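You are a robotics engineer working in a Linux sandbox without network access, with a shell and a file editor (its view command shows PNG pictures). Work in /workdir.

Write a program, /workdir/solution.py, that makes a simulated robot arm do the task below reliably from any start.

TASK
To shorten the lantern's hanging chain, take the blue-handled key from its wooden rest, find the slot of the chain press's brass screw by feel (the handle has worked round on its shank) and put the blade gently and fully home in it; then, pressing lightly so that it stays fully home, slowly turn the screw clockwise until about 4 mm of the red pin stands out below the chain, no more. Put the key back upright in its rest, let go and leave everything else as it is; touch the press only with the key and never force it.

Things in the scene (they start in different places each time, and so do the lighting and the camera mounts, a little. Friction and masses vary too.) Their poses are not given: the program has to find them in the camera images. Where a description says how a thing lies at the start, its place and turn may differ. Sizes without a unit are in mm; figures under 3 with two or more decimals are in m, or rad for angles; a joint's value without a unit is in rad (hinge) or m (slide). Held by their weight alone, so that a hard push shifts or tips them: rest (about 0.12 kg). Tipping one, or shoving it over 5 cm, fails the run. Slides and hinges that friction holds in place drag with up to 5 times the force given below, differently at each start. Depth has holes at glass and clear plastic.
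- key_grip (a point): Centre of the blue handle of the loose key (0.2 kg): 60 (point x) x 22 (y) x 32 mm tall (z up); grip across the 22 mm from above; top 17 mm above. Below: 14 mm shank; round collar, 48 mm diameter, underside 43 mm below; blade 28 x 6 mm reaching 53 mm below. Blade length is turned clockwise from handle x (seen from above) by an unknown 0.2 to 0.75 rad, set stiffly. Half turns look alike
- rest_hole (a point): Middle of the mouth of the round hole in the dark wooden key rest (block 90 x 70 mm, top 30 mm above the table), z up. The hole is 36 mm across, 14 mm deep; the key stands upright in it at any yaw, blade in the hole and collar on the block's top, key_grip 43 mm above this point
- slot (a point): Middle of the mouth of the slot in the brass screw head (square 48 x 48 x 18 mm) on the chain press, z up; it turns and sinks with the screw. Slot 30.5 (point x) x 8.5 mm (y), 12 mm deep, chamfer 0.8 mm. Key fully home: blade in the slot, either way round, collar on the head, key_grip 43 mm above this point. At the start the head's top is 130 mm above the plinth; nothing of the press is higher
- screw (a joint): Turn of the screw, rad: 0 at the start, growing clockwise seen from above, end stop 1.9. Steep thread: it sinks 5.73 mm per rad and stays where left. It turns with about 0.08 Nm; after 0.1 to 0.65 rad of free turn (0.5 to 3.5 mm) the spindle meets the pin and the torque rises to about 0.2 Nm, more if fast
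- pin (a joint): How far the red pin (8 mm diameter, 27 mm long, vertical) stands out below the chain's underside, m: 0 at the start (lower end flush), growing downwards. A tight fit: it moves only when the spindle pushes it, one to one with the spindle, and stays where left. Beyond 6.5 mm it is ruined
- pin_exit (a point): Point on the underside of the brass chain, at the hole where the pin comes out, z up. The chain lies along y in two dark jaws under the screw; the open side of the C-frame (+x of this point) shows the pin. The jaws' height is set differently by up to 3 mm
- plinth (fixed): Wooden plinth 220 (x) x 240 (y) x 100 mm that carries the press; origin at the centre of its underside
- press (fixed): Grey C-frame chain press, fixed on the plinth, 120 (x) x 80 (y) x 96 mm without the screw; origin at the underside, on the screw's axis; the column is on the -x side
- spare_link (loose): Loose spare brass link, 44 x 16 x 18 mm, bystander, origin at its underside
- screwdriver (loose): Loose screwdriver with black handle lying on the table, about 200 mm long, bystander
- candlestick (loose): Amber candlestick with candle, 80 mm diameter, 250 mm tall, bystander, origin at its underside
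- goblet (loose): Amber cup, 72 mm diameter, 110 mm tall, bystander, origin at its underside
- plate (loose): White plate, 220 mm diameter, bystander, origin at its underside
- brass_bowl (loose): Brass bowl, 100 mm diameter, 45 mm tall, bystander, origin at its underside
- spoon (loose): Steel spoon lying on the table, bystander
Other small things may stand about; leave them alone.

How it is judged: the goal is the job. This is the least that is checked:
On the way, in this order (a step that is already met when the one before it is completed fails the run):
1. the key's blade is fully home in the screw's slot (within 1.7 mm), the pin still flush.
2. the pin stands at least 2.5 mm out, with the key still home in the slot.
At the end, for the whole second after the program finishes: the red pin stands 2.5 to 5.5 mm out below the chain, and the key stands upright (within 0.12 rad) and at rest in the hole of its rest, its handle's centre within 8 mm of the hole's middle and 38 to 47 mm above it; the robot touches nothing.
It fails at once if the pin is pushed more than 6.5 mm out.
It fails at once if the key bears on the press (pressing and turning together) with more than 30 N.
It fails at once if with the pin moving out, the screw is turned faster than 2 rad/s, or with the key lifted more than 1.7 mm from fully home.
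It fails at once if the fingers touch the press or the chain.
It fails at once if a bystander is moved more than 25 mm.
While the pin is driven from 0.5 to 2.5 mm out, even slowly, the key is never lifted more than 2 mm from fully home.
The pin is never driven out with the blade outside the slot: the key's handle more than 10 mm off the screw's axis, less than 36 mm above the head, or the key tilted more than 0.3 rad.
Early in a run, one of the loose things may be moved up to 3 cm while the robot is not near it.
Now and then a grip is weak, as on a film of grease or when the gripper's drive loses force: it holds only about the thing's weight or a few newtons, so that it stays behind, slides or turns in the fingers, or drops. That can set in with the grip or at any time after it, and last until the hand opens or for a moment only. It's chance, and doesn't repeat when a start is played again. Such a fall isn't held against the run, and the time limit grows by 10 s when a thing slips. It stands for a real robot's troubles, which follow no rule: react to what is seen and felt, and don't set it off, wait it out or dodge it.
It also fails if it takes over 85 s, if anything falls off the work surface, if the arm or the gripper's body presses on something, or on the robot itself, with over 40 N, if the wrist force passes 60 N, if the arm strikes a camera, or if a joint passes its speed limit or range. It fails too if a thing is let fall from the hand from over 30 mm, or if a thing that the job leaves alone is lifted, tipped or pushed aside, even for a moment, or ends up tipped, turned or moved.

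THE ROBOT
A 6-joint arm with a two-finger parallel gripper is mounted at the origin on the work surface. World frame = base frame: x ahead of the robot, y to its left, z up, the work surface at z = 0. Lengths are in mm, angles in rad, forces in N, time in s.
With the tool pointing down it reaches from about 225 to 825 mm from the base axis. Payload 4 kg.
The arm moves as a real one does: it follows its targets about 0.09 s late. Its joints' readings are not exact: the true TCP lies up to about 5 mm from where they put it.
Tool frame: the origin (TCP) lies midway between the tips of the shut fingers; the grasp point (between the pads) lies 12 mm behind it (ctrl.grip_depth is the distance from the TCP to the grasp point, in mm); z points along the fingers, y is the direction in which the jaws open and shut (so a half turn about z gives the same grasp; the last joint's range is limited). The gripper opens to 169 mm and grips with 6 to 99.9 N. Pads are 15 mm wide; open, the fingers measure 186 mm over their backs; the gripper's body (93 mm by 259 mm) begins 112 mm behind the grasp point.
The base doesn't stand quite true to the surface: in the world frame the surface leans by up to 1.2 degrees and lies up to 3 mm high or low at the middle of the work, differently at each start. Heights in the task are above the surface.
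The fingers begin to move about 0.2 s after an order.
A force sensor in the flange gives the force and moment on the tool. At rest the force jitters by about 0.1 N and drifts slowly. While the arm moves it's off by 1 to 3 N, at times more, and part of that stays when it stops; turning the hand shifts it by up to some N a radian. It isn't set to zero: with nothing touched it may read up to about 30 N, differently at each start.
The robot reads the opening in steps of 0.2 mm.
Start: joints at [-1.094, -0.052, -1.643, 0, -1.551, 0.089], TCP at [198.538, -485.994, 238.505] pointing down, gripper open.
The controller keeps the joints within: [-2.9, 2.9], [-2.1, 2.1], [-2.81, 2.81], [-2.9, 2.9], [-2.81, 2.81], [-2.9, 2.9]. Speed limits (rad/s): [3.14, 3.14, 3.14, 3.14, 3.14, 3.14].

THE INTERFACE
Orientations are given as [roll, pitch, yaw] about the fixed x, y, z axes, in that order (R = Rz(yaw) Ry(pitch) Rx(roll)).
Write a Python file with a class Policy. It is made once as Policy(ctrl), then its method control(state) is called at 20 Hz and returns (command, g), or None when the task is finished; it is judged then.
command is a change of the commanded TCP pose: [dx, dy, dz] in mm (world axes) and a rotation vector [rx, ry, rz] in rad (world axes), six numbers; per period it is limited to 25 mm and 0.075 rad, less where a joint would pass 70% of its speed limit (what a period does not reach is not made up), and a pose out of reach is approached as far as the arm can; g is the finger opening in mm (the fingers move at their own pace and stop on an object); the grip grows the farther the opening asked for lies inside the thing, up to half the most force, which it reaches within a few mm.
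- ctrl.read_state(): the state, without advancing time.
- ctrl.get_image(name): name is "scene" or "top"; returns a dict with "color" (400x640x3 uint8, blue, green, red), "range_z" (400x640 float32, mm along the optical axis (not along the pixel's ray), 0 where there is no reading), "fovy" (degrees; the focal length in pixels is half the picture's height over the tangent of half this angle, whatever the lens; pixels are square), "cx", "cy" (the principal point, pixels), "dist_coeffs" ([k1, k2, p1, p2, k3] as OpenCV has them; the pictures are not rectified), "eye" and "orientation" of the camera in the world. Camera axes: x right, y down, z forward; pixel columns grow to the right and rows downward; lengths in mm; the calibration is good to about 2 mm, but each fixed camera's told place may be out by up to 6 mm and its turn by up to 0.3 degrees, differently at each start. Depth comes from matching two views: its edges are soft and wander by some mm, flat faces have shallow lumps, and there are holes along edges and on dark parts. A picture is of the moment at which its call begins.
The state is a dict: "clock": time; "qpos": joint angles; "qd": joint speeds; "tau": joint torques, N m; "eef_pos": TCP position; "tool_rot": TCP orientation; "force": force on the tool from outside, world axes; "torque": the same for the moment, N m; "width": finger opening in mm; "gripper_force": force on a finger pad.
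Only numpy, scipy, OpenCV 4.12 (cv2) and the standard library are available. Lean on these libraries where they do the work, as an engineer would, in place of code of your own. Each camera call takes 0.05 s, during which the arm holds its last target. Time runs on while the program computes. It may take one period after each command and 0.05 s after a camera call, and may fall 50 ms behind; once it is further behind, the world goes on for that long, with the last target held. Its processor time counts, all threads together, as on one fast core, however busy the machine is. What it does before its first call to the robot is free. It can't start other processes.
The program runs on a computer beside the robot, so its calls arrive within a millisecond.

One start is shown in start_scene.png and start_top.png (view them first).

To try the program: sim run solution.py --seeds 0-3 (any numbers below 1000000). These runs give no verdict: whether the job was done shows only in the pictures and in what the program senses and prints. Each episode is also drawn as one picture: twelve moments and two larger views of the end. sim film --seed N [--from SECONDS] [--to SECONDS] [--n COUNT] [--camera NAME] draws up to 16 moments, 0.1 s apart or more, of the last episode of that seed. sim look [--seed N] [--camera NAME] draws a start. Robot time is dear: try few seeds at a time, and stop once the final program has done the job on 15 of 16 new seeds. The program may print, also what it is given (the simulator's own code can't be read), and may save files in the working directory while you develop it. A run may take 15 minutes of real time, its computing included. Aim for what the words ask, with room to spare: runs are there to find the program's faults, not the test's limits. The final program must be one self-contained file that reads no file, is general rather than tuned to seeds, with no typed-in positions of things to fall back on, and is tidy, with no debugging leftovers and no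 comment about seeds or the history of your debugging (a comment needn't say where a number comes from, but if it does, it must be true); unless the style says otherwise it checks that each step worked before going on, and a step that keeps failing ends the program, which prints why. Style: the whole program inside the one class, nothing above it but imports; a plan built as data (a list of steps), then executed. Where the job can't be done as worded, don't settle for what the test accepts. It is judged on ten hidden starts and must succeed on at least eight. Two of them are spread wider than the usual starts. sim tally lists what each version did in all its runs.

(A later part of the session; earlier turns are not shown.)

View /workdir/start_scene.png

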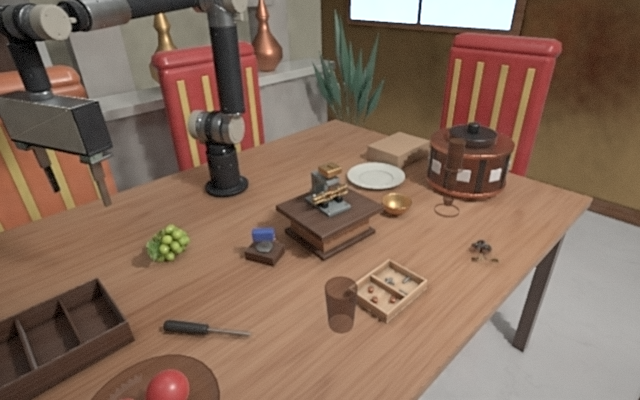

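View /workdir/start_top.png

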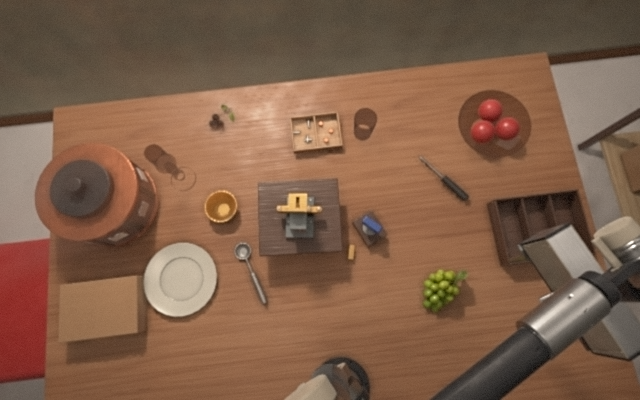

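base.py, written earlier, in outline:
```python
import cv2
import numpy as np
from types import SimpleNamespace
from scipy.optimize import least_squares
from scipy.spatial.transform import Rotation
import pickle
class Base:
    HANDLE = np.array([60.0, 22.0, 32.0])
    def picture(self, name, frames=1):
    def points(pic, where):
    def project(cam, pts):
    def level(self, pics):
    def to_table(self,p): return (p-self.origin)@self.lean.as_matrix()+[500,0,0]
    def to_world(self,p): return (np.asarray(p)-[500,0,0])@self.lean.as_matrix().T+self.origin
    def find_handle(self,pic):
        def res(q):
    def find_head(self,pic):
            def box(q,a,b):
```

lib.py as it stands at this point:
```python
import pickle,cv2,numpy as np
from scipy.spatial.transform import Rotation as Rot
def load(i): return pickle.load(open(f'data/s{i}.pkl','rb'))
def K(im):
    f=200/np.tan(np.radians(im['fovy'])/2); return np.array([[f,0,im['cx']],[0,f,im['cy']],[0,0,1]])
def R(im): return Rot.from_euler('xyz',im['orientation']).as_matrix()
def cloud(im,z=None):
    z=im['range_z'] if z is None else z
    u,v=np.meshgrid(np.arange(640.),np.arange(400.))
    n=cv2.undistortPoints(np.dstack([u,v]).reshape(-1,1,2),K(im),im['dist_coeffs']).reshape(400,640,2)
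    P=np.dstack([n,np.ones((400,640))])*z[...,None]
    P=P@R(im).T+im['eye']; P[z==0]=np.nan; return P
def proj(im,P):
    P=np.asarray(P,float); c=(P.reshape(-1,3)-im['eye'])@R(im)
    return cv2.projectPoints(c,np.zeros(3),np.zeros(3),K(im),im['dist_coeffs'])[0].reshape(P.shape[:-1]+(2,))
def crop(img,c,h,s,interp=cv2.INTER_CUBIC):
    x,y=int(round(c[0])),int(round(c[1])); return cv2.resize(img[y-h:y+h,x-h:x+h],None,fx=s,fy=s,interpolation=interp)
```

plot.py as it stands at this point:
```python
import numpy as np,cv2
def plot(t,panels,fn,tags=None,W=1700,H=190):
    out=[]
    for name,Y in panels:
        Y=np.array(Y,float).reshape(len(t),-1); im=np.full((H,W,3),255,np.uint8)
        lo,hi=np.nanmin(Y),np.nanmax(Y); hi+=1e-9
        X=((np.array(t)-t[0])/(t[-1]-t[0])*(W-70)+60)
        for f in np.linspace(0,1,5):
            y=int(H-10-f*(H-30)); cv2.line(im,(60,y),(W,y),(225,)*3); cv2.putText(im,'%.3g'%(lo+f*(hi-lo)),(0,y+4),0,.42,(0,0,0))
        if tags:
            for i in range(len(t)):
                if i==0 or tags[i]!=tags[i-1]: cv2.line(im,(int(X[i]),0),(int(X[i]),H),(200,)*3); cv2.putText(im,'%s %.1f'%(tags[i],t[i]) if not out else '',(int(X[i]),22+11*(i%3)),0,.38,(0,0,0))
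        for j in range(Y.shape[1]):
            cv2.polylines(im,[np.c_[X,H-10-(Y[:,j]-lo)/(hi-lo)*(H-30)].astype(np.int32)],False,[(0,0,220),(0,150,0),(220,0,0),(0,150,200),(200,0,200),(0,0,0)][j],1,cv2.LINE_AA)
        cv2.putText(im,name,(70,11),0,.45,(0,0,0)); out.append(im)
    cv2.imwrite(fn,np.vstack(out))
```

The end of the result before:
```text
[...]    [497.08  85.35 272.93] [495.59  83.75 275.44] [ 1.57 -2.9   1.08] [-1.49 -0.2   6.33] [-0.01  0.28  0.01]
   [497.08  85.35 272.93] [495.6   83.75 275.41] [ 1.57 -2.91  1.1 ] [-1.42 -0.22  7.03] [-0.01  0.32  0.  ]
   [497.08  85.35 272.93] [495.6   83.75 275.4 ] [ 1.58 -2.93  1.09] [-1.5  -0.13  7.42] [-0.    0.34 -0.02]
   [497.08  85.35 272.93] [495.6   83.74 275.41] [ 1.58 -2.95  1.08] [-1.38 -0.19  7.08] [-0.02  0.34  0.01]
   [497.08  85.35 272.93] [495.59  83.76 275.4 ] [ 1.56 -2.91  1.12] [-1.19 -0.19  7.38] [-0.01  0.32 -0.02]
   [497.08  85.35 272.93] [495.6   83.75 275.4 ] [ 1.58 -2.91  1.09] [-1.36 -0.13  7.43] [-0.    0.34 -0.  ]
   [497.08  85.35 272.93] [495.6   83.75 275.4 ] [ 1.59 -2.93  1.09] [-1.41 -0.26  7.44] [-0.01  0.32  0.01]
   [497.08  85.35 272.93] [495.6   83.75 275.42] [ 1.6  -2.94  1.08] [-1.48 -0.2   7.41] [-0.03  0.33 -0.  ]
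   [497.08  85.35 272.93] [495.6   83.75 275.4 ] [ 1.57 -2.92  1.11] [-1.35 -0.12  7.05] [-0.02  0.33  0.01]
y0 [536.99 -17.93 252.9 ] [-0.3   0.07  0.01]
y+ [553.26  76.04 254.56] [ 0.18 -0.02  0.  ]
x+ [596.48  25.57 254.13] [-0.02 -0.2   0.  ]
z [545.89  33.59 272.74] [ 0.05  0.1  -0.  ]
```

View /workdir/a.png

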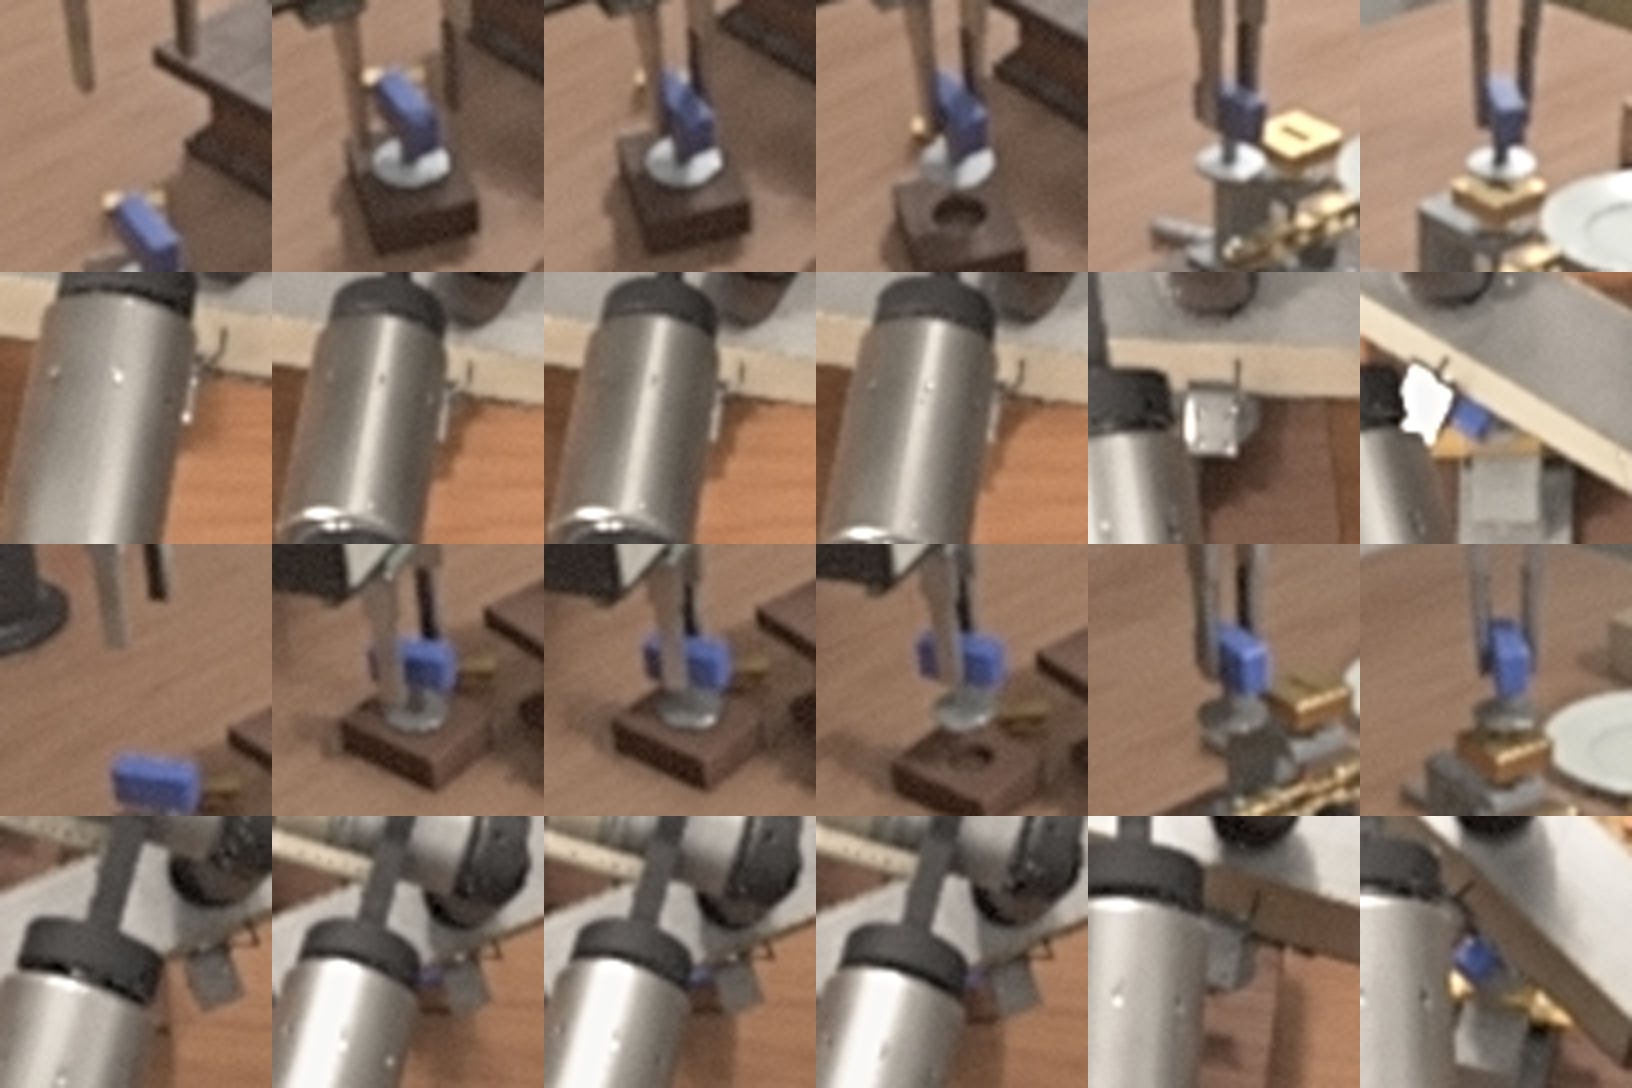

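```bash
cd /workdir; cat > v5.py <<'E'
from base import *
from lib import load
from plot import plot
class C:
    def __init__(s,d): s.d=d; s.k=0
    def get_image(s,n): s.k+=1; return s.d[n][s.k%len(s.d[n])]
def find_rest(b,pic,near):
    p=b.to_table(b.points(pic,np.s_[:,:]).reshape(-1,3))
    p=p[(np.linalg.norm(p[:,:2]-near,axis=1)<95)&(p[:,2]<38)&(p[:,2]>-10)]
    h=np.clip((p[:,2]-5)/20,0,1)
    def res(q):
        d=(p[:,:2]-q[:2])@np.array([[np.cos(q[2]),-np.sin(q[2])],[np.sin(q[2]),np.cos(q[2])]])
        return np.clip(.5-(abs(d)-[45,35]).max(1)/8,0,1)-h
    c=np.median(p[h>.9,:2],0)
    a=min(np.arange(-1.5,1.6,.2),key=lambda a:(res(np.r_[c,a])**2).sum())
    f=least_squares(res,np.r_[c,a],x_scale=[1,1,.03],max_nfev=25)
    return np.r_[f.x[:2]-near,f.x[2],2*f.cost/(h>.5).sum(),(h>.5).sum()]
np.set_printoptions(precision=2,suppress=True)
for i in range(8):
    b=Base(); b.ctrl=C(load(i)); b.cams={}
    pics=[b.picture(n,3) for n in('top','scene')]; b.level(pics)
    ks=[b.find_handle(p)[0][:2] for p in pics]
    print(i,[find_rest(b,p,k) for p,k in zip(pics,ks)])
    if i in(0,7):
        L,I=pickle.load(open('data/e_%d.pkl'%{0:2570,7:2254}[i],'rb'))
        for tag,st,im in I[3:]:
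            b.ctrl=C({n:[im[n]] for n in im})
            try: print('    ',tag,[find_rest(b,b.picture(n),k) for n,k in zip(('top','scene'),ks)])
            except Exception as e: print(e)
G=lambda k:np.array([l[k] for l in L])
R=Rotation.from_euler('xyz',G('tool_rot')); F=R.inv().apply(G('force')); T=R.inv().apply(G('torque'))
plot(G('clock'),[('F',F-F[0]),('T',(T-T[0]).clip(-.5,.5)),('yaw',G('cr')[:,2])],'a.png',list(G('tag')),H=300)
E
python3 v5.py
```

View /workdir/a.png

```text
0 [array([  1.52,   1.4 ,  -0.46,   0.04, 387.  ]), array([  3.92,  -2.03,  -0.39,   0.07, 554.  ])]
     lift [array([-458.37,  352.51,   -0.68,    0.86,   40.  ]), array([ 12.01,  -5.75,   0.93,   0.29, 640.  ])]
     carry [array([  0.43,  -0.98,  -0.42,   0.07, 506.  ]), array([  3.21,  -2.45,  -0.38,   0.09, 698.  ])]
     z [array([  2.55,   0.81,  -0.46,   0.06, 647.  ]), array([  3.35,  -1.79,  -0.44,   0.1 , 645.  ])]
1 [array([ -8.81,  -0.71,  -1.79,   0.43, 381.  ]), array([ 13.2 ,   6.72,   1.48,   0.2 , 653.  ])]
2 [array([  2.37,  -2.24,   0.11,   0.2 , 455.  ]), array([  0.74,   0.34,   1.02,   0.34, 688.  ])]
3 [array([  0.81,   0.9 ,   0.49,   0.08, 402.  ]), array([ -0.8 ,  -2.14,   0.46,   0.08, 477.  ])]
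4 [array([  0.55,  -1.5 ,  -0.12,   0.09, 357.  ]), array([ 19.36,   1.59,   1.31,   0.27, 522.  ])]
5 [array([  1.85,   1.24,   0.36,   0.05, 388.  ]), array([  4.27,   0.47,   0.37,   0.07, 687.  ])]
6 [array([  0.55,  -1.28,  -0.37,   0.04, 393.  ]), array([ -0.81,   0.74,  -0.37,   0.06, 655.  ])]
7 [array([ -0.19,   3.51,   0.23,   0.09, 503.  ]), array([  3.62,  -0.98,   0.19,   0.15, 547.  ])]
     lift [array([-10.34, -31.32,  -1.41,   0.38,  57.  ]), array([  3.21,   0.43,   0.17,   0.22, 555.  ])]
     carry [array([ -2.03,   2.41,   0.27,   0.12, 711.  ]), array([  1.29,  -0.83,   0.22,   0.18, 640.  ])]
     z [array([ -0.79,   3.44,   0.24,   0.12, 650.  ]), array([  4.23,   0.88,   0.16,   0.18, 636.  ])]
```

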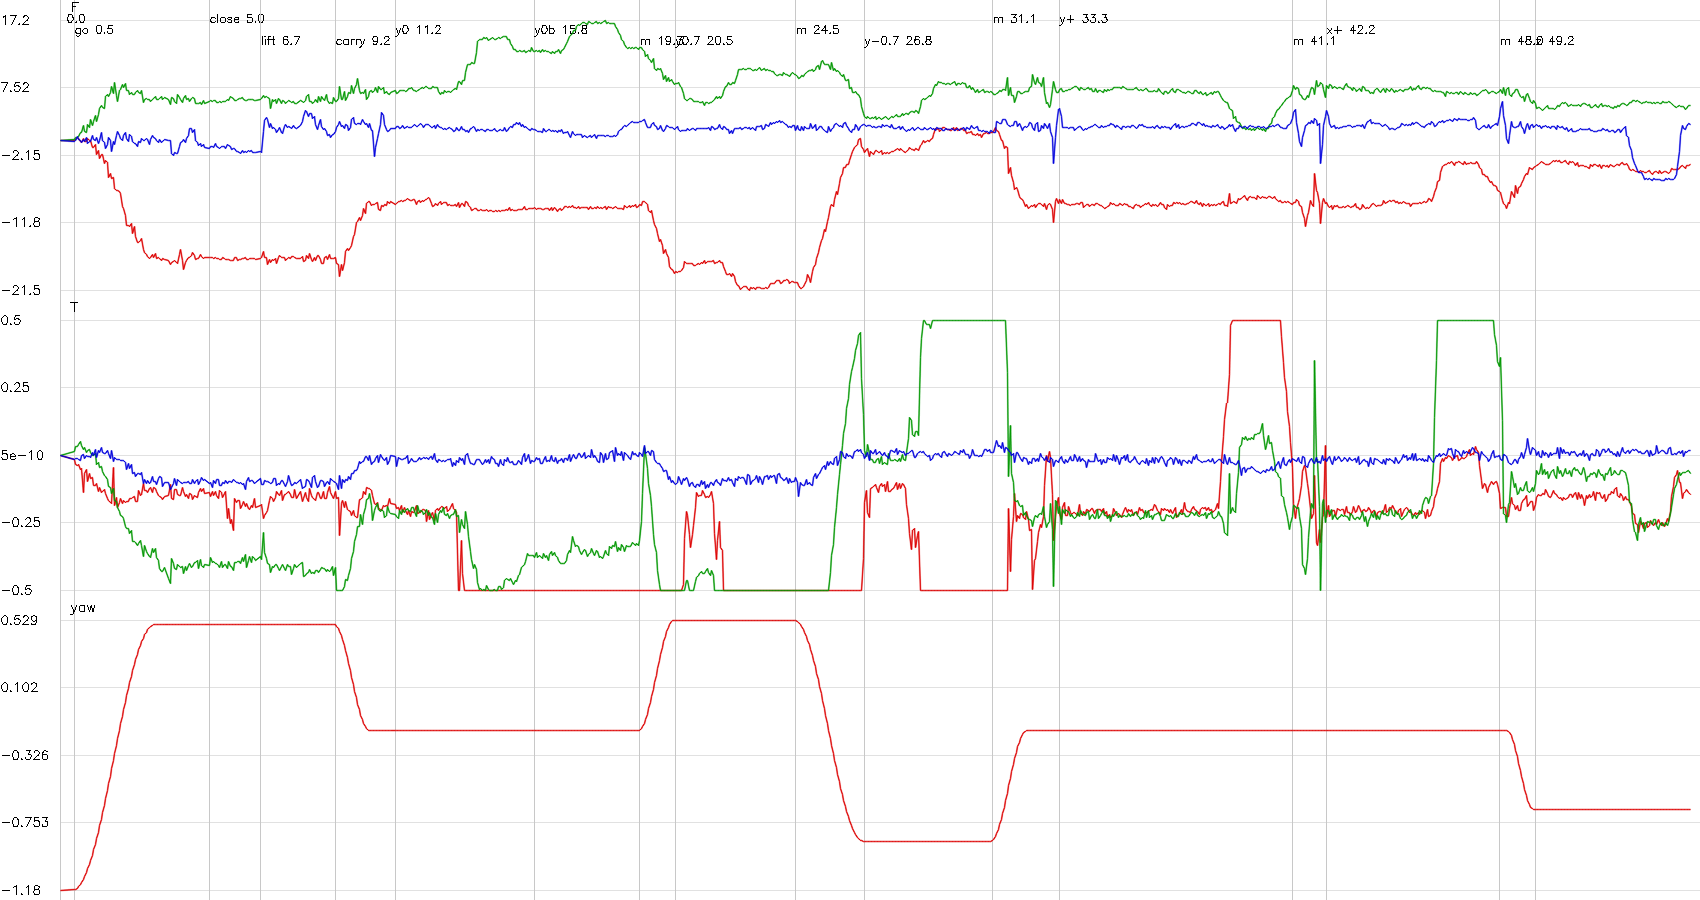

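```bash
cd /workdir; cat > solution.py <<'E'
from collections import Counter, deque
from itertools import product
from types import SimpleNamespace

import cv2
import numpy as np
from scipy.optimize import least_squares
from scipy.spatial.transform import Rotation


class Policy:
    """Takes the key from its rest, drives the chain press's pin out with it and puts it back.

    The cameras place things to within some mm. The slot is then found by feel: the key's round
    collar touches the sides of the square screw head, and the blade is turned on the head until
    it drops in. The pin's travel is counted from the rise in torque where the spindle meets it.

    Positions are in mm in the table frame (the world frame, levelled to the work surface).
    """

    class Trouble(Exception):
        """A step found that it has not worked."""

    # Each step, with the steps that put things right before it is tried again.
    PLAN = [
        ("survey", []),
        ("grip_key", ["let_go"]),
        ("lift_key", ["put_back", "grip_key"]),
        ("feel_head", ["put_back", "grip_key", "lift_key"]),
        ("enter_slot", ["put_back", "grip_key", "lift_key", "feel_head"]),
        ("seat_key", ["regrip_in_slot"]),
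        ("drive_pin", ["regrip_in_slot"]),
        ("withdraw", ["regrip_in_slot"]),
        ("put_back", ["let_go", "grip_key", "lift_key"]),
        ("check_key", ["grip_key", "lift_key", "put_back"]),
    ]
    TRIES = 3

    # The things (mm, rad).
    HANDLE = np.array([60.0, 22.0, 32.0])
    COLLAR_DROP, COLLAR_RADIUS, BLADE_DEPTH = 43.0, 24.0, 10.0
    BLADE_TWIST = (0.2, 0.75)
    REST_SIZE, REST_TOP = np.array([90.0, 70.0]), 30.0
    HEAD_HALF, HEAD_TOP, SLOT_HALF = 24.0, 230.0, np.array([15.25, 4.25])
    LEAD, PIN_TRAVEL, MOST_FREE_TURN = 5.73, 4.0, 0.65

    # The robot (s, mm, N).
    DT = 0.05
    REACH = 825.0
    WORK_CENTRE = np.array([500.0, 0.0, 0.0])
    OPEN, SHUT = 60.0, 10.0
    TRAVEL_HEIGHT = 305.0
    LIGHT, FIRM = 5.0, 9.0
    UP = np.array([0.0, 0.0, 1.0])

    def __init__(self, ctrl):
        self.ctrl = ctrl
        self.state = ctrl.read_state()
        self.cams = {}
        self.lean, self.origin = Rotation.identity(), self.WORK_CENTRE
        self.sent = (np.array(self.state["eef_pos"]), Rotation.from_euler("xyz", self.state["tool_rot"]))
        self.trim = np.zeros(3)         # added to the goal so that the arm arrives at it
        self.offset = 0.0               # of the key's axis from the tool's, along the handle
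        self.goal, self.yaw = self.position(), self.state["tool_rot"][2]
        self.opening = self.state["width"]
        self.held_width = None          # set while the grip is being watched
        self.recent = deque([self.wrench()], maxlen=4)
        self.zero = self.wrench()
        self.robot_shift = np.zeros(2)  # from where the cameras put a thing to where it is felt
        self.torques = []
        self.script = self.execute()

    def control(self, state):
        self.state = state
        self.recent.append(self.wrench())
        return next(self.script, None)

    def execute(self):
        remedies = dict(self.PLAN)
        queue = [name for name, _ in self.PLAN]
        failures = Counter()
        while queue:
            self.step = queue.pop(0)
            try:
                yield from getattr(self, self.step)()
            except self.Trouble as why:
                self.held_width = None
                failures[self.step] += 1
                print(f"{self.state['clock']:.1f} s: {self.step} failed: {why}")
                if failures[self.step] >= self.TRIES:
                    print(f"Stopping, as {self.step} keeps failing: {why}")
                    return
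                queue = remedies.get(self.step, []) + [self.step] + queue
        print(f"Done after {self.state['clock']:.1f} s")

    # ------------------------------------------------------------------ steps

    def survey(self):
        """Levels the frame to the table and finds the key and the screw head."""
        yield from self.wait(self.DT)
        top, scene = self.picture("top", 3), self.picture("scene", 3)
        self.level([top, scene])
        self.goal = self.position()
        keys = [self.find_handle(pic) for pic in (top, scene)]
        middle = (keys[0][:2] + keys[1][:2]) / 2
        for pic, key in zip((top, scene), keys):
            pic.cam.eye += self.lean.apply(np.r_[middle - key[:2], 0])
        self.key_seen, self.key_yaw = middle, keys[0][2]
        self.scene_yaw_error = keys[1][2] - keys[0][2]
        self.hole_seen = middle
        self.head_seen, slot_yaw = self.find_head(top)
        self.slot_yaw = self.facing(slot_yaw, self.head_seen)

    def grip_key(self):
        """Grips the key standing in the rest, after a last look at it from close above."""
        height = self.REST_TOP + self.COLLAR_DROP
        self.opening = self.OPEN
        self.set_offset(0.0)
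        for _ in range(3):
            spot, yaw = self.key_seen + self.robot_shift, self.facing(self.key_yaw, self.key_seen)
            if np.linalg.norm(spot - self.goal[:2]) > 60:
                yield from self.move([*spot, self.goal[2]], yaw)
            yield from self.move([*spot, height + 75], yaw)
            key = self.find_handle(self.picture("scene", 2))
            if np.linalg.norm(key[:2] - self.key_seen) < 2.5:
                break
            self.key_seen, self.key_yaw = key[:2], key[2] - self.scene_yaw_error
        else:
            raise self.Trouble("the key does not stay in one place")
        yield from self.settle(1.0)
        yield from self.lower(height)
        yield from self.close_on_key()
        self.taken_at, self.taken_yaw = self.position(), self.yaw
        yield from self.test_grip()

    def lift_key(self):
        yield from self.move(self.goal + 30 * self.UP, speed=60)
        self.check_in_hand()

    def feel_head(self):
        """Finds the screw's axis, and the key's place in the hand, with three touches of the collar.

        Two touches on one side of the head, with the hand turned differently, tell the key's
        offset along its handle from the place of that side; a third finds the next side.
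        """
        along, across = self.heading(self.slot_yaw), self.heading(self.slot_yaw + np.pi / 2)
        centre = np.r_[self.head_seen + self.robot_shift, 0]
        if across @ (self.goal - centre) < 0:
            across = -across
        gap = self.HEAD_HALF + self.COLLAR_RADIUS
        level = (self.taken_at[2] + self.HEAD_TOP - self.REST_TOP - 10) * self.UP
        yaws = self.slot_yaw + np.array([-0.6, 0.7, self.BLADE_TWIST[0]])
        start = centre + (gap + 18) * across + level
        yield from self.travel(start, yaws[0])
        yield from self.lower(start[2])
        self.check_in_hand()
        first = yield from self.touch(-across, 36)
        yield from self.move(first + 6 * across)
        yield from self.move(first + 13 * across, yaws[1])
        second = yield from self.touch(-across, 28)
        offset = (first - second) @ across / ((self.heading(yaws[1]) - self.heading(yaws[0])) @ across)
        side = (second + offset * self.heading(yaws[1])) @ across - gap
        self.set_offset(offset)
        centre += (side - centre @ across) * across
        yield from self.move(centre + (gap + 8) * across + level)
        yield from self.move(centre + (gap + 8) * across + (gap + 16) * along + level, yaws[2])
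        yield from self.move(centre + (gap + 16) * along + level)
        third = yield from self.touch(-along, 32)
        centre += ((third - centre) @ along - gap) * along
        yield from self.move(third + 5 * along)
        if abs(offset) > 14 or np.linalg.norm(centre[:2] - self.head_seen) > 20:
            raise self.Trouble("the touches do not agree with the pictures")
        self.axis = centre[:2]
        self.robot_shift = self.axis - self.head_seen

    def enter_slot(self):
        """Rests the blade on the head and turns it anticlockwise until it sinks into the slot."""
        expected = self.taken_at[2] + self.HEAD_TOP - self.REST_TOP + self.BLADE_DEPTH
        yield from self.move([*self.goal[:2], expected + 9])
        yield from self.move([*self.axis, expected + 9], self.slot_yaw + self.BLADE_TWIST[0] - 0.2)
        self.check_in_hand()
        yield from self.move([*self.axis, expected + 4])
        yield from self.settle(0.25)
        yield from self.tare()
        yield from self.press(3.0, 9)
        self.top = self.position()[2]
        last = self.slot_yaw + self.BLADE_TWIST[1] + 0.15
        while (sunk := self.top - self.position()[2]) < 2.0:
            if self.yaw > last:
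                raise self.Trouble("the blade did not find the slot")
            load = self.load()
            dropping = sunk > 0.5 or load[2] < 1.5
            if abs(load[5]) < 0.2:
                self.yaw += (0.06 if dropping else 0.2) * self.DT
            self.comply(4.0, gain=1.0)
            yield from self.tick()
        self.entry_yaw = self.yaw

    def seat_key(self):
        """Pushes the key home and checks that the collar lies on the head."""
        yield from self.press(self.LIGHT, 14, comply=True)
        self.home = self.position()[2]
        depth = self.top - self.home
        if abs(depth - self.BLADE_DEPTH) > 1.0:
            raise self.Trouble(f"the key stops {depth:.1f} mm down")

    def drive_pin(self):
        """Turns the screw, following it down, until the pin has travelled far enough."""
        rate = 0.25
        while True:
            turned = self.entry_yaw - self.felt_yaw()
            self.torques.append((turned, self.load()[5]))
            met = self.pin_met()
            if met is not None and (turned - met) * self.LEAD >= self.PIN_TRAVEL - 0.2:
                break
            if met is None and turned > 1.1:
                raise self.Trouble("the spindle was not felt to meet the pin")
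            if self.position()[2] < self.home - self.LEAD * turned - 2.0:
                raise self.Trouble("the fingers slide down the handle")
            self.yaw -= rate * self.DT
            self.goal[2] -= self.LEAD * rate * self.DT
            self.comply(self.LIGHT, gain=0.5)
            yield from self.tick()
        yield from self.wait(0.2)
        print(f"The pin stands {(self.entry_yaw - self.felt_yaw() - met) * self.LEAD:.1f} mm out")

    def withdraw(self):
        yield from self.move(self.goal, self.yaw + 0.05)
        self.seat = self.position()
        yield from self.test_grip()
        yield from self.move(self.goal + 30 * self.UP, speed=50)
        self.check_in_hand()

    def regrip_in_slot(self):
        raise self.Trouble("todo")
        yield

    def put_back(self):
        """Stands the key in the rest and lets go."""
        self.held_width = None
        hole = self.hole_seen + self.robot_shift
        yield from self.travel([*hole, self.taken_at[2] + 40], self.taken_yaw)
        yield from self.lower(self.taken_at[2] + 14)
        yield from self.settle(0.5)
        yield from self.tare()
        yield from self.press(3.0, 20)
        yield from self.let_go()

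    def let_go(self):
        self.held_width = None
        self.opening = self.OPEN
        yield from self.wait(0.6)
        yield from self.move(self.goal + 70 * self.UP)

    def check_key(self):
        yield from self.wait(0.2)
        key = self.find_handle(self.picture("scene", 2))
        print("end", key[:2] - self.hole_seen)

    # ---------------------------------------------------------------- feeling

    def wrench(self):
        return self.lean.inv().apply([self.state["force"], self.state["torque"]]).ravel()

    def load(self):
        return self.wrench() - self.zero

    def tare(self):
        yield from self.wait(0.25)
        self.zero = np.mean(self.recent, 0)

    def close_on_key(self):
        for self.opening in np.r_[np.arange(40.0, 19.0, -2.0), self.SHUT]:
            yield from self.tick()
        yield from self.wait(0.4)
        if abs(self.state["width"] - self.HANDLE[1]) > 2:
            raise self.Trouble(f"the fingers closed to {self.state['width']:.0f} mm")
        self.held_width = self.state["width"]

    def test_grip(self):
        """Leans on the standing key: in a sound grip the fingers do not slide down it."""
        start = self.goal.copy()
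        yield from self.press(self.FIRM, 4)
        self.goal = start

    def watch_grip(self):
        width, force = self.state["width"], self.state["gripper_force"]
        if width < self.held_width - 3:
            raise self.Trouble("the key has left the fingers")
        if width > self.held_width + 0.7 or force < 25:
            raise self.Trouble(f"the grip gives way ({force:.0f} N, {width:.1f} mm)")

    def touch(self, direction, reach):
        """Moves sideways until the key meets something; returns the place of first contact.

        The long hand makes the moment at the wrist a finer sense of this than the force.
        """
        def moment():
            return self.load()[3:] @ np.cross(self.UP, direction)

        yield from self.tare()
        stride = 14 * self.DT
        for _ in range(int(reach / stride)):
            self.goal = self.goal + stride * direction
            yield from self.tick()
            if moment() > 0.25:
                place = self.position() - 0.4 * moment() * direction
                yield from self.wait(0.15)
                if moment() > 0.2:
                    return place
        raise self.Trouble("the collar did not meet the screw head")

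    def press(self, force, reach, comply=False):
        """Moves down, ever more slowly, until the key bears with the given force."""
        floor = self.position()[2] - reach
        while self.load()[2] < force or self.recent[-2][2] - self.zero[2] < force:
            if self.position()[2] < floor:
                raise self.Trouble(f"nothing bore {force:.0f} N")
            self.goal[2] -= np.clip(7 * (1 - self.load()[2] / force), 1.0, 7) * self.DT
            if comply:
                self.comply()
            yield from self.tick()

    def comply(self, force=0.0, gain=0.0):
        """Yields to sideways loads and, given a gain (mm/s per N), keeps pressing with the force."""
        load = self.load()
        moment = np.array([-load[4], load[3]])
        self.goal[:2] += 2.0 * (moment - np.clip(moment, -0.7, 0.7)) * self.DT
        self.goal[2] += np.clip(gain * (load[2] - force), -5, 5) * self.DT

    def pin_met(self):
        """The turn at which the torque last stepped up to stay, or None."""
        turn, torque = np.array(self.torques).T
        n = 6
        if len(turn) < 3 * n:
            return None
        means = np.convolve(torque, np.ones(n) / n, "valid")
        rise = means[n:] - means[:-n]
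        steps = np.flatnonzero((rise > 0.06) & (turn[n:len(rise) + n] < 0.95))
        if not len(steps):
            return None
        first = max(steps[-1] - n, 0)
        return turn[first + np.argmax(rise[first:steps[-1] + 1]) + n]

    # ----------------------------------------------------------------- moving

    @staticmethod
    def heading(yaw):
        return np.array([np.cos(yaw), np.sin(yaw), 0.0])

    @staticmethod
    def facing(yaw, place):
        """Of a yaw and its half turn, the one that keeps the last joint nearer its middle."""
        radial = np.arctan2(place[1], place[0])
        return radial + (yaw - radial + np.pi / 2) % np.pi - np.pi / 2

    def to_table(self, points):
        return (points - self.origin) @ self.lean.as_matrix() + self.WORK_CENTRE

    def to_world(self, points):
        return (points - self.WORK_CENTRE) @ self.lean.as_matrix().T + self.origin

    def felt_yaw(self):
        x = (self.lean.inv() * Rotation.from_euler("xyz", self.state["tool_rot"])).apply([1, 0, 0])
        return self.yaw + (np.arctan2(x[1], x[0]) - self.yaw + np.pi) % (2 * np.pi) - np.pi

    def position(self):
        """Where the joints put the middle of the handle in the hand."""
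        lever = Rotation.from_euler("xyz", self.state["tool_rot"]).apply([self.offset, 0, -self.ctrl.grip_depth])
        return self.to_table(self.state["eef_pos"] + lever)

    def set_offset(self, offset):
        self.goal = self.goal + (offset - self.offset) * self.heading(self.yaw)
        self.offset = offset

    def tick(self):
        """Sends the goal pose for one period."""
        turn = self.lean * Rotation.from_euler("xyz", [np.pi, 0, self.yaw])
        tcp = self.to_world(self.goal + self.trim) - turn.apply([self.offset, 0, -self.ctrl.grip_depth])
        command = np.r_[tcp - self.sent[0], (turn * self.sent[1].inv()).as_rotvec()]
        self.sent = (tcp, turn)
        yield command, self.opening
        if self.held_width is not None:
            self.watch_grip()

    def wait(self, seconds):
        for _ in range(round(seconds / self.DT)):
            yield from self.tick()

    def path(self, goal, yaw=None, speed=380.0):
        """Sets the goal pose to each point of a smooth straight move in turn."""
        start, start_yaw = self.goal.copy(), self.yaw
        shift, turn = np.asarray(goal) - start, 0.0 if yaw is None else yaw - start_yaw
        length, acceleration = np.linalg.norm(shift), 1200.0
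        seconds = max(np.pi / 2 * length / speed, np.pi * np.sqrt(length / 2 / acceleration),
                      np.pi / 2 * abs(turn) / 1.35, 0.15)
        count = int(np.ceil(seconds / self.DT))
        for share in (1 - np.cos(np.pi * np.arange(1, count + 1) / count)) / 2:
            self.goal, self.yaw = start + share * shift, start_yaw + share * turn
            yield

    def move(self, goal, yaw=None, speed=380.0):
        for _ in self.path(goal, yaw, speed):
            yield from self.tick()

    def travel(self, goal, yaw):
        """Carries the key clear of the press to a point a little above the goal."""
        if np.linalg.norm(goal[:2] - self.goal[:2]) > 45:
            yield from self.move([*self.goal[:2], max(self.goal[2], self.TRAVEL_HEIGHT)])
            yield from self.move([*goal[:2], self.goal[2]], yaw)
        yield from self.move([*goal[:2], min(self.goal[2], goal[2] + 45)], yaw)

    def lower(self, height):
        """Goes straight down, and back up if something is in the way."""
        start = self.goal.copy()
        yield from self.tare()
        for _ in self.path([*start[:2], height], speed=90):
            yield from self.tick()
            if self.load()[2] > 10:
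                yield from self.move(start)
                raise self.Trouble("something is in the way below the hand")
        yield from self.tare()

    def settle(self, tolerance):
        """Trims the command until the joints put the hand over the goal."""
        yield from self.wait(0.2)
        for _ in range(30):
            error = self.goal - self.position()
            if np.linalg.norm(error[:2]) < tolerance and abs(error[2]) < 1:
                return
            self.trim += 0.2 * error
            yield from self.tick()

    # ----------------------------------------------------------------- seeing

    def picture(self, name, frames=1):
        """The mean of a few frames from a camera."""
        shots = [self.ctrl.get_image(name) for _ in range(frames)]
        depth = np.array([shot["range_z"] for shot in shots])
        if name not in self.cams:
            self.cams[name] = self.camera(shots[0])
        return SimpleNamespace(cam=self.cams[name],
                               color=np.mean([shot["color"] for shot in shots], 0, dtype=np.float32),
                               depth=np.where((depth > 0).all(0), depth.mean(0), np.nan))

    @staticmethod
    def camera(shot):
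        rows, cols = shot["range_z"].shape
        focal = rows / 2 / np.tan(np.radians(shot["fovy"]) / 2)
        matrix = np.array([[focal, 0, shot["cx"]], [0, focal, shot["cy"]], [0, 0, 1]])
        dist = np.array(shot["dist_coeffs"], float)
        pixels = np.dstack(np.meshgrid(np.arange(cols), np.arange(rows))).astype(np.float32)
        rays = cv2.undistortPoints(pixels.reshape(-1, 1, 2), matrix, dist).reshape(rows, cols, 2)
        return SimpleNamespace(matrix=matrix, dist=dist, eye=np.array(shot["eye"], float),
                               turn=Rotation.from_euler("xyz", shot["orientation"]).as_matrix(),
                               rays=np.dstack([rays, np.ones((rows, cols), np.float32)]))

    def points(self, pic, where=np.s_[:]):
        return self.to_table((pic.cam.rays[where] * pic.depth[where][..., None]) @ pic.cam.turn.T + pic.cam.eye)

    def project(self, cam, points):
        local = (self.to_world(np.reshape(points, (-1, 3))) - cam.eye) @ cam.turn
        return cv2.projectPoints(local, np.zeros(3), np.zeros(3), cam.matrix, cam.dist)[0].reshape(-1, 2)

    def level(self, pics):
        """Fits the work surface in each picture and corrects the cameras so that they agree on it."""
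        self.lean, self.origin = Rotation.identity(), self.WORK_CENTRE
        normals, middles = [], []
        for pic in pics:
            p = self.points(pic, np.s_[::3, ::3]).reshape(-1, 3)
            p = p[(abs(p[:, 2]) < 30) & (p[:, 0] > 150) & (np.hypot(p[:, 0], p[:, 1]) < self.REACH)]
            terms = np.c_[p[:, :2] - self.WORK_CENTRE[:2], np.ones(len(p))]
            flat = np.ones(len(p), bool)
            for tolerance in (12, 6, 4, 4):
                plane = np.linalg.lstsq(terms[flat], p[flat, 2], rcond=None)[0]
                flat = abs(terms @ plane - p[:, 2]) < tolerance
            normals.append(np.r_[-plane[:2], 1] / np.linalg.norm(np.r_[plane[:2], 1]))
            middles.append(self.WORK_CENTRE + plane[2] * self.UP)
        up = np.mean(normals, 0)
        heights = []
        for pic, normal, middle in zip(pics, normals, middles):
            fix = Rotation.from_rotvec(np.cross(normal, up))
            pic.cam.turn = fix.as_matrix() @ pic.cam.turn
            heights.append(up @ (fix.apply(middle - pic.cam.eye) + pic.cam.eye - self.WORK_CENTRE))
        # The surface lies within 3 mm of zero, which is surer than either camera's own height.
        height = np.clip(np.mean(heights) / 3, -3, 3)
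        for pic, seen in zip(pics, heights):
            pic.cam.eye += (height - seen) * up
        self.lean = Rotation.from_rotvec(np.cross(self.UP, up))
        self.origin = self.WORK_CENTRE + height * self.UP

    @staticmethod
    def blueness(pic):
        blue, green, red = cv2.split(pic.color)
        amount = (blue - red) / (blue + red + 20)
        return amount, (amount > 0.1) & (blue > 1.1 * green)

    def find_handle(self, pic):
        """x, y and yaw of the key standing in its rest, from the outline of the blue handle."""
        height = self.REST_TOP + self.COLLAR_DROP
        amount, mask = self.blueness(pic)
        _, labels, stats, _ = cv2.connectedComponentsWithStats(mask.astype(np.uint8))
        fits = []
        for label in 1 + np.flatnonzero((stats[1:, 4] > 30) & (stats[1:, 4] < 900)):
            p = self.points(pic, labels == label)
            p = p[abs(p[:, 2] - height) < 35]
            if len(p) < 15 or np.hypot(*np.median(p[:, :2], 0)) > self.REACH:
                continue
            x, y, w, h, _ = stats[label]
            window = np.s_[max(y - 5, 0):y + h + 5, max(x - 5, 0):x + w + 5]
            pixels = np.dstack(np.indices(mask.shape)[::-1])[window].reshape(-1, 2)
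            seen = np.clip((amount[window].ravel() + 0.12) / 0.3, 0, 1)

            def misfit(q):
                outline = self.outline(pic.cam, [q[0], q[1], height], Rotation.from_euler("z", q[2]), pixels)
                return np.clip(0.5 - (outline - q[3]) / 2.5, 0, 1) - seen

            for yaw in (-1.0, 0.0, 1.0):
                fit = least_squares(misfit, [*np.median(p[:, :2], 0), yaw, 0], x_scale=[1, 1, 0.05, 0.4], max_nfev=20)
                fits.append((2 * fit.cost / seen.sum() + 0.03 * fit.x[3] ** 2, fit.x[:3]))
        if not fits:
            raise self.Trouble("the key is not to be seen standing in its rest")
        cost, key = min(fits, key=lambda fit: fit[0])
        self.note("handle", cost, key)
        return key

    def outline(self, cam, centre, turn, pixels):
        """How far each pixel lies outside the handle's outline."""
        corners = np.array(list(product((-1, 1), repeat=3))) * (self.HANDLE / 2 - 1)
        image = self.project(cam, turn.apply(corners) + centre)
        hull = image[cv2.convexHull(image.astype(np.float32), returnPoints=False)[:, 0]]
        edges = np.roll(hull, -1, 0) - hull
        normals = edges[:, ::-1] * [1, -1] / np.linalg.norm(edges, axis=1)[:, None]
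        return (pixels @ normals.T - (hull * normals).sum(1)).max(1)

    def check_in_hand(self):
        """Looks whether the handle still sits between the pads."""
        self.state = self.ctrl.read_state()
        pic = self.picture("scene")
        grip = self.position() + np.r_[self.key_seen, self.REST_TOP + self.COLLAR_DROP] - self.taken_at
        middle, above = self.project(pic.cam, [grip, grip + self.UP])
        pixels = np.argwhere(self.blueness(pic)[1])[:, ::-1]
        pixels = pixels[np.linalg.norm(pixels - middle, axis=1) < 25]
        if len(pixels) < 20:
            raise self.Trouble("the key is not to be seen in the hand")
        sag = (pixels[:, 1].mean() - middle[1]) / (middle[1] - above[1])
        self.note("sag", sag, len(pixels))
        if sag > 12:
            raise self.Trouble(f"the key hangs {sag:.0f} mm too low")

    def find_head(self, pic):
        """Middle and yaw of the slot, from a square with a dark bar fitted to the view from above."""
        p = self.points(pic)
        blue, _, red = cv2.split(pic.color)
        mask = (abs(p[..., 2] - self.HEAD_TOP) < 12) & (blue < 0.85 * red) & (np.hypot(p[..., 0], p[..., 1]) < self.REACH)
        mask = cv2.morphologyEx(mask.astype(np.uint8), cv2.MORPH_CLOSE, np.ones((3, 3)))
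        _, labels, stats, _ = cv2.connectedComponentsWithStats(mask)
        grid = np.array(list(product(np.arange(-36.0, 37.0), repeat=2)))
        fits = []
        for label in 1 + np.flatnonzero((stats[1:, 4] > 80) & (stats[1:, 4] < 700)):
            middle = np.nanmedian(p[labels == label], 0)[:2]
            spots = self.project(pic.cam, np.c_[grid + middle, np.full(len(grid), self.HEAD_TOP)])
            brass = cv2.remap(pic.color, spots[None].astype(np.float32), None, cv2.INTER_CUBIC)[0] @ [-1, 1, 1]

            def misfit(q):
                local = abs((grid + middle - q[:2]) @ Rotation.from_euler("z", q[2]).as_matrix()[:2, :2])
                shapes = [np.clip(0.5 - (local - half) / 4, 0, 1).prod(1) for half in (self.HEAD_HALF, self.SLOT_HALF)]
                terms = np.column_stack(shapes + [np.ones(len(grid))])
                return terms @ np.linalg.lstsq(terms, brass, rcond=None)[0] - brass

            yaw = min(np.arange(-1.5, 1.6, 0.15), key=lambda a: np.linalg.norm(misfit(np.r_[middle, a])))
            fit = least_squares(misfit, [*middle, yaw], x_scale=[1, 1, 0.05], max_nfev=20)
            fits.append((2 * fit.cost / brass.var() / len(brass), fit.x))
        cost, head = min(fits, key=lambda fit: fit[0], default=(np.inf, None))
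        if cost > 0.6:
            raise self.Trouble("the screw head is not to be seen")
        return head[:2], head[2]

    def note(self, *a):
        pass
E
cat > devtail.txt <<'E'


import pickle
_P = Policy
class Policy(_P):
    def __init__(s, ctrl):
        s.log=[]; s.pics=[]; s.step=''; s.last=''; s.notes=[]
        np.set_printoptions(precision=2,suppress=True,linewidth=200)
        super().__init__(ctrl)
    def note(s,*a): s.notes.append('%.1f '%s.state['clock']+' '.join(str(np.round(x,2)) if not isinstance(x,str) else x for x in a))
    def picture(s,name,frames=1):
        p=super().picture(name,frames); s.pics.append((s.step,name,dict(s.state),p.color.astype(np.uint8),p.depth)); return p
    def control(s,st):
        r=super().control(st)
        s.log.append(dict(st,goal=s.goal.copy(),pos=s.position(),yaw=s.yaw,load=s.load(),tag=s.step,trim=s.trim.copy()))
        if r is None or (st['clock']>83 and len(s.log)%20==0):
            g=lambda k:np.round(getattr(s,k,np.nan),2)
            key='%d'%round(s.ctrl_id)
            pickle.dump(dict(log=s.log,pics=s.pics,torques=s.torques,cams=s.cams,lean=s.lean,origin=s.origin,
               attrs={k:v for k,v in s.__dict__.items() if isinstance(v,(float,np.ndarray))}),open('/workdir/data/r_%s.pkl'%key,'wb'))
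            if r is None:
                print('id',key,'shift',g('robot_shift'),'off',g('offset'),'twist',np.round(g('entry_yaw')-g('slot_yaw'),2),'top-exp',np.round(g('top')-np.atleast_1d(g('taken_at'))[-1]-210,2),'depth',np.round(g('top')-g('home'),2))
                print(' | '.join(s.notes))
        return r
    def camera(s,shot):
        if not hasattr(s,'ctrl_id'): s.ctrl_id=shot['eye'][0]*100
        return _P.camera(shot)
E
cat > run.sh <<'E'
cat solution.py devtail.txt $2 > dev.py; sim run dev.py --seeds $1
E
cat > p3.py <<'E'
import pickle,sys
from plot import *
D=pickle.load(open('data/r_%s.pkl'%sys.argv[1],'rb')); L=D['log']
if len(sys.argv)>2: L=[l for l in L if float(sys.argv[2])<l['clock']<float(sys.argv[3])]
G=lambda k:np.array([l[k] for l in L])
t=G('clock');W=G('load')
plot(t,[('F',W[:,:3].clip(-12,15)),('Txy',W[:,3:5]),('Tz',W[:,5]),('err',(G('pos')-G('goal')).clip(-3,3)),('z',G('pos')[:,2]),('w,gf',np.c_[G('width').clip(0,60),G('gripper_force')]),('yaw',G('yaw'))],'a.png',list(G('tag')))
E
sh run.sh 0-2
```

```text
seed 0: ran (45.65 s, 0.15 s of it while the program computed)
  peaks (forces smoothed over 0.04 s; joint_speed as a share of its limit): {'wrist_N': 10.25, 'joint_speed': 0.45}
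  printed:
    11.6 s: feel_head failed: the key is not to be seen in the hand
    28.0 s: feel_head failed: the key is not to be seen in the hand
    44.3 s: feel_head failed: the key is not to be seen in the hand
    Stopping, as feel_head keeps failing: the key is not to be seen in the hand
    id 25700 shift [0. 0.] off 0.0 twist nan top-exp nan depth nan
    0.1 handle 0.06 [ 557.59 -174.18   -0.18] | 0.1 handle 0.12 [ 556.85 -173.52   -0.21] | 3.2 handle 0.14 [ 557.3  -173.44   -0.21] | 8.2 sag -0.6 72 | 19.6 handle 0.16 [ 556.38 -170.51   -0.18] | 19.9 handle 0.16 [ 556.18 -170.44   -0.17] | 24.6 sag 1.05 78 | 36.2 handle 0.16 [ 556.98 -170.66   -0.16] | 41.0 sag 1.07 77
seed 1: ran (42.88 s, 0.28 s of it while the program computed)
  peaks (forces smoothed over 0.04 s; joint_speed as a share of its limit): {'wrist_N': 9.92, 'joint_speed': 0.54}
  printed:
    The pin stands 4.0 mm out
    end [ 2.05 -1.85]
    Done after 41.4 s
    id 25952 shift [ 0.18 -4.71] off -1.3 twist 0.62 top-exp -0.53 depth 10.04
    0.1 handle 0.05 [ 584.91 -163.07    0.15] | 0.1 handle 0.14 [ 587.8  -166.26    0.07] | 3.3 handle 0.15 [ 587.37 -163.78    0.09] | 8.2 sag 5.3 109 | 11.4 sag 3.34 114 | 20.3 sag 1.22 91 | 33.6 sag 3.32 99 | 41.4 handle 0.15 [ 588.41 -166.52    0.06]
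seed 2: ran (44.31 s, 0.16 s of it while the program computed)
  peaks (forces smoothed over 0.04 s; joint_speed as a share of its limit): {'wrist_N': 8.99, 'joint_speed': 0.44}
  printed:
    The pin stands 3.9 mm out
    end [ 0.52 -4.03]
    Done after 42.9 s
    id 24488 shift [-5.72 -4.74] off -5.33 twist 0.39 top-exp -1.1 depth 10.02
    0.1 handle 0.05 [ 465.61 -321.36   -0.04] | 0.1 handle 0.07 [ 468.6  -319.3    -0.15] | 2.6 handle 0.07 [ 467.14 -320.32   -0.15] | 7.5 sag -0.39 148 | 11.5 sag -4.48 95 | 20.9 sag 1.93 77 | 33.9 sag -2.07 94 | 42.9 handle 0.08 [ 467.63 -324.36   -0.14]
seed 0 drawn, picture: /workdir/pics/film_13_0.png
seed 1 drawn, picture: /workdir/pics/film_13_1.png
seed 2 drawn, picture: /workdir/pics/film_13_2.png
3 run
```

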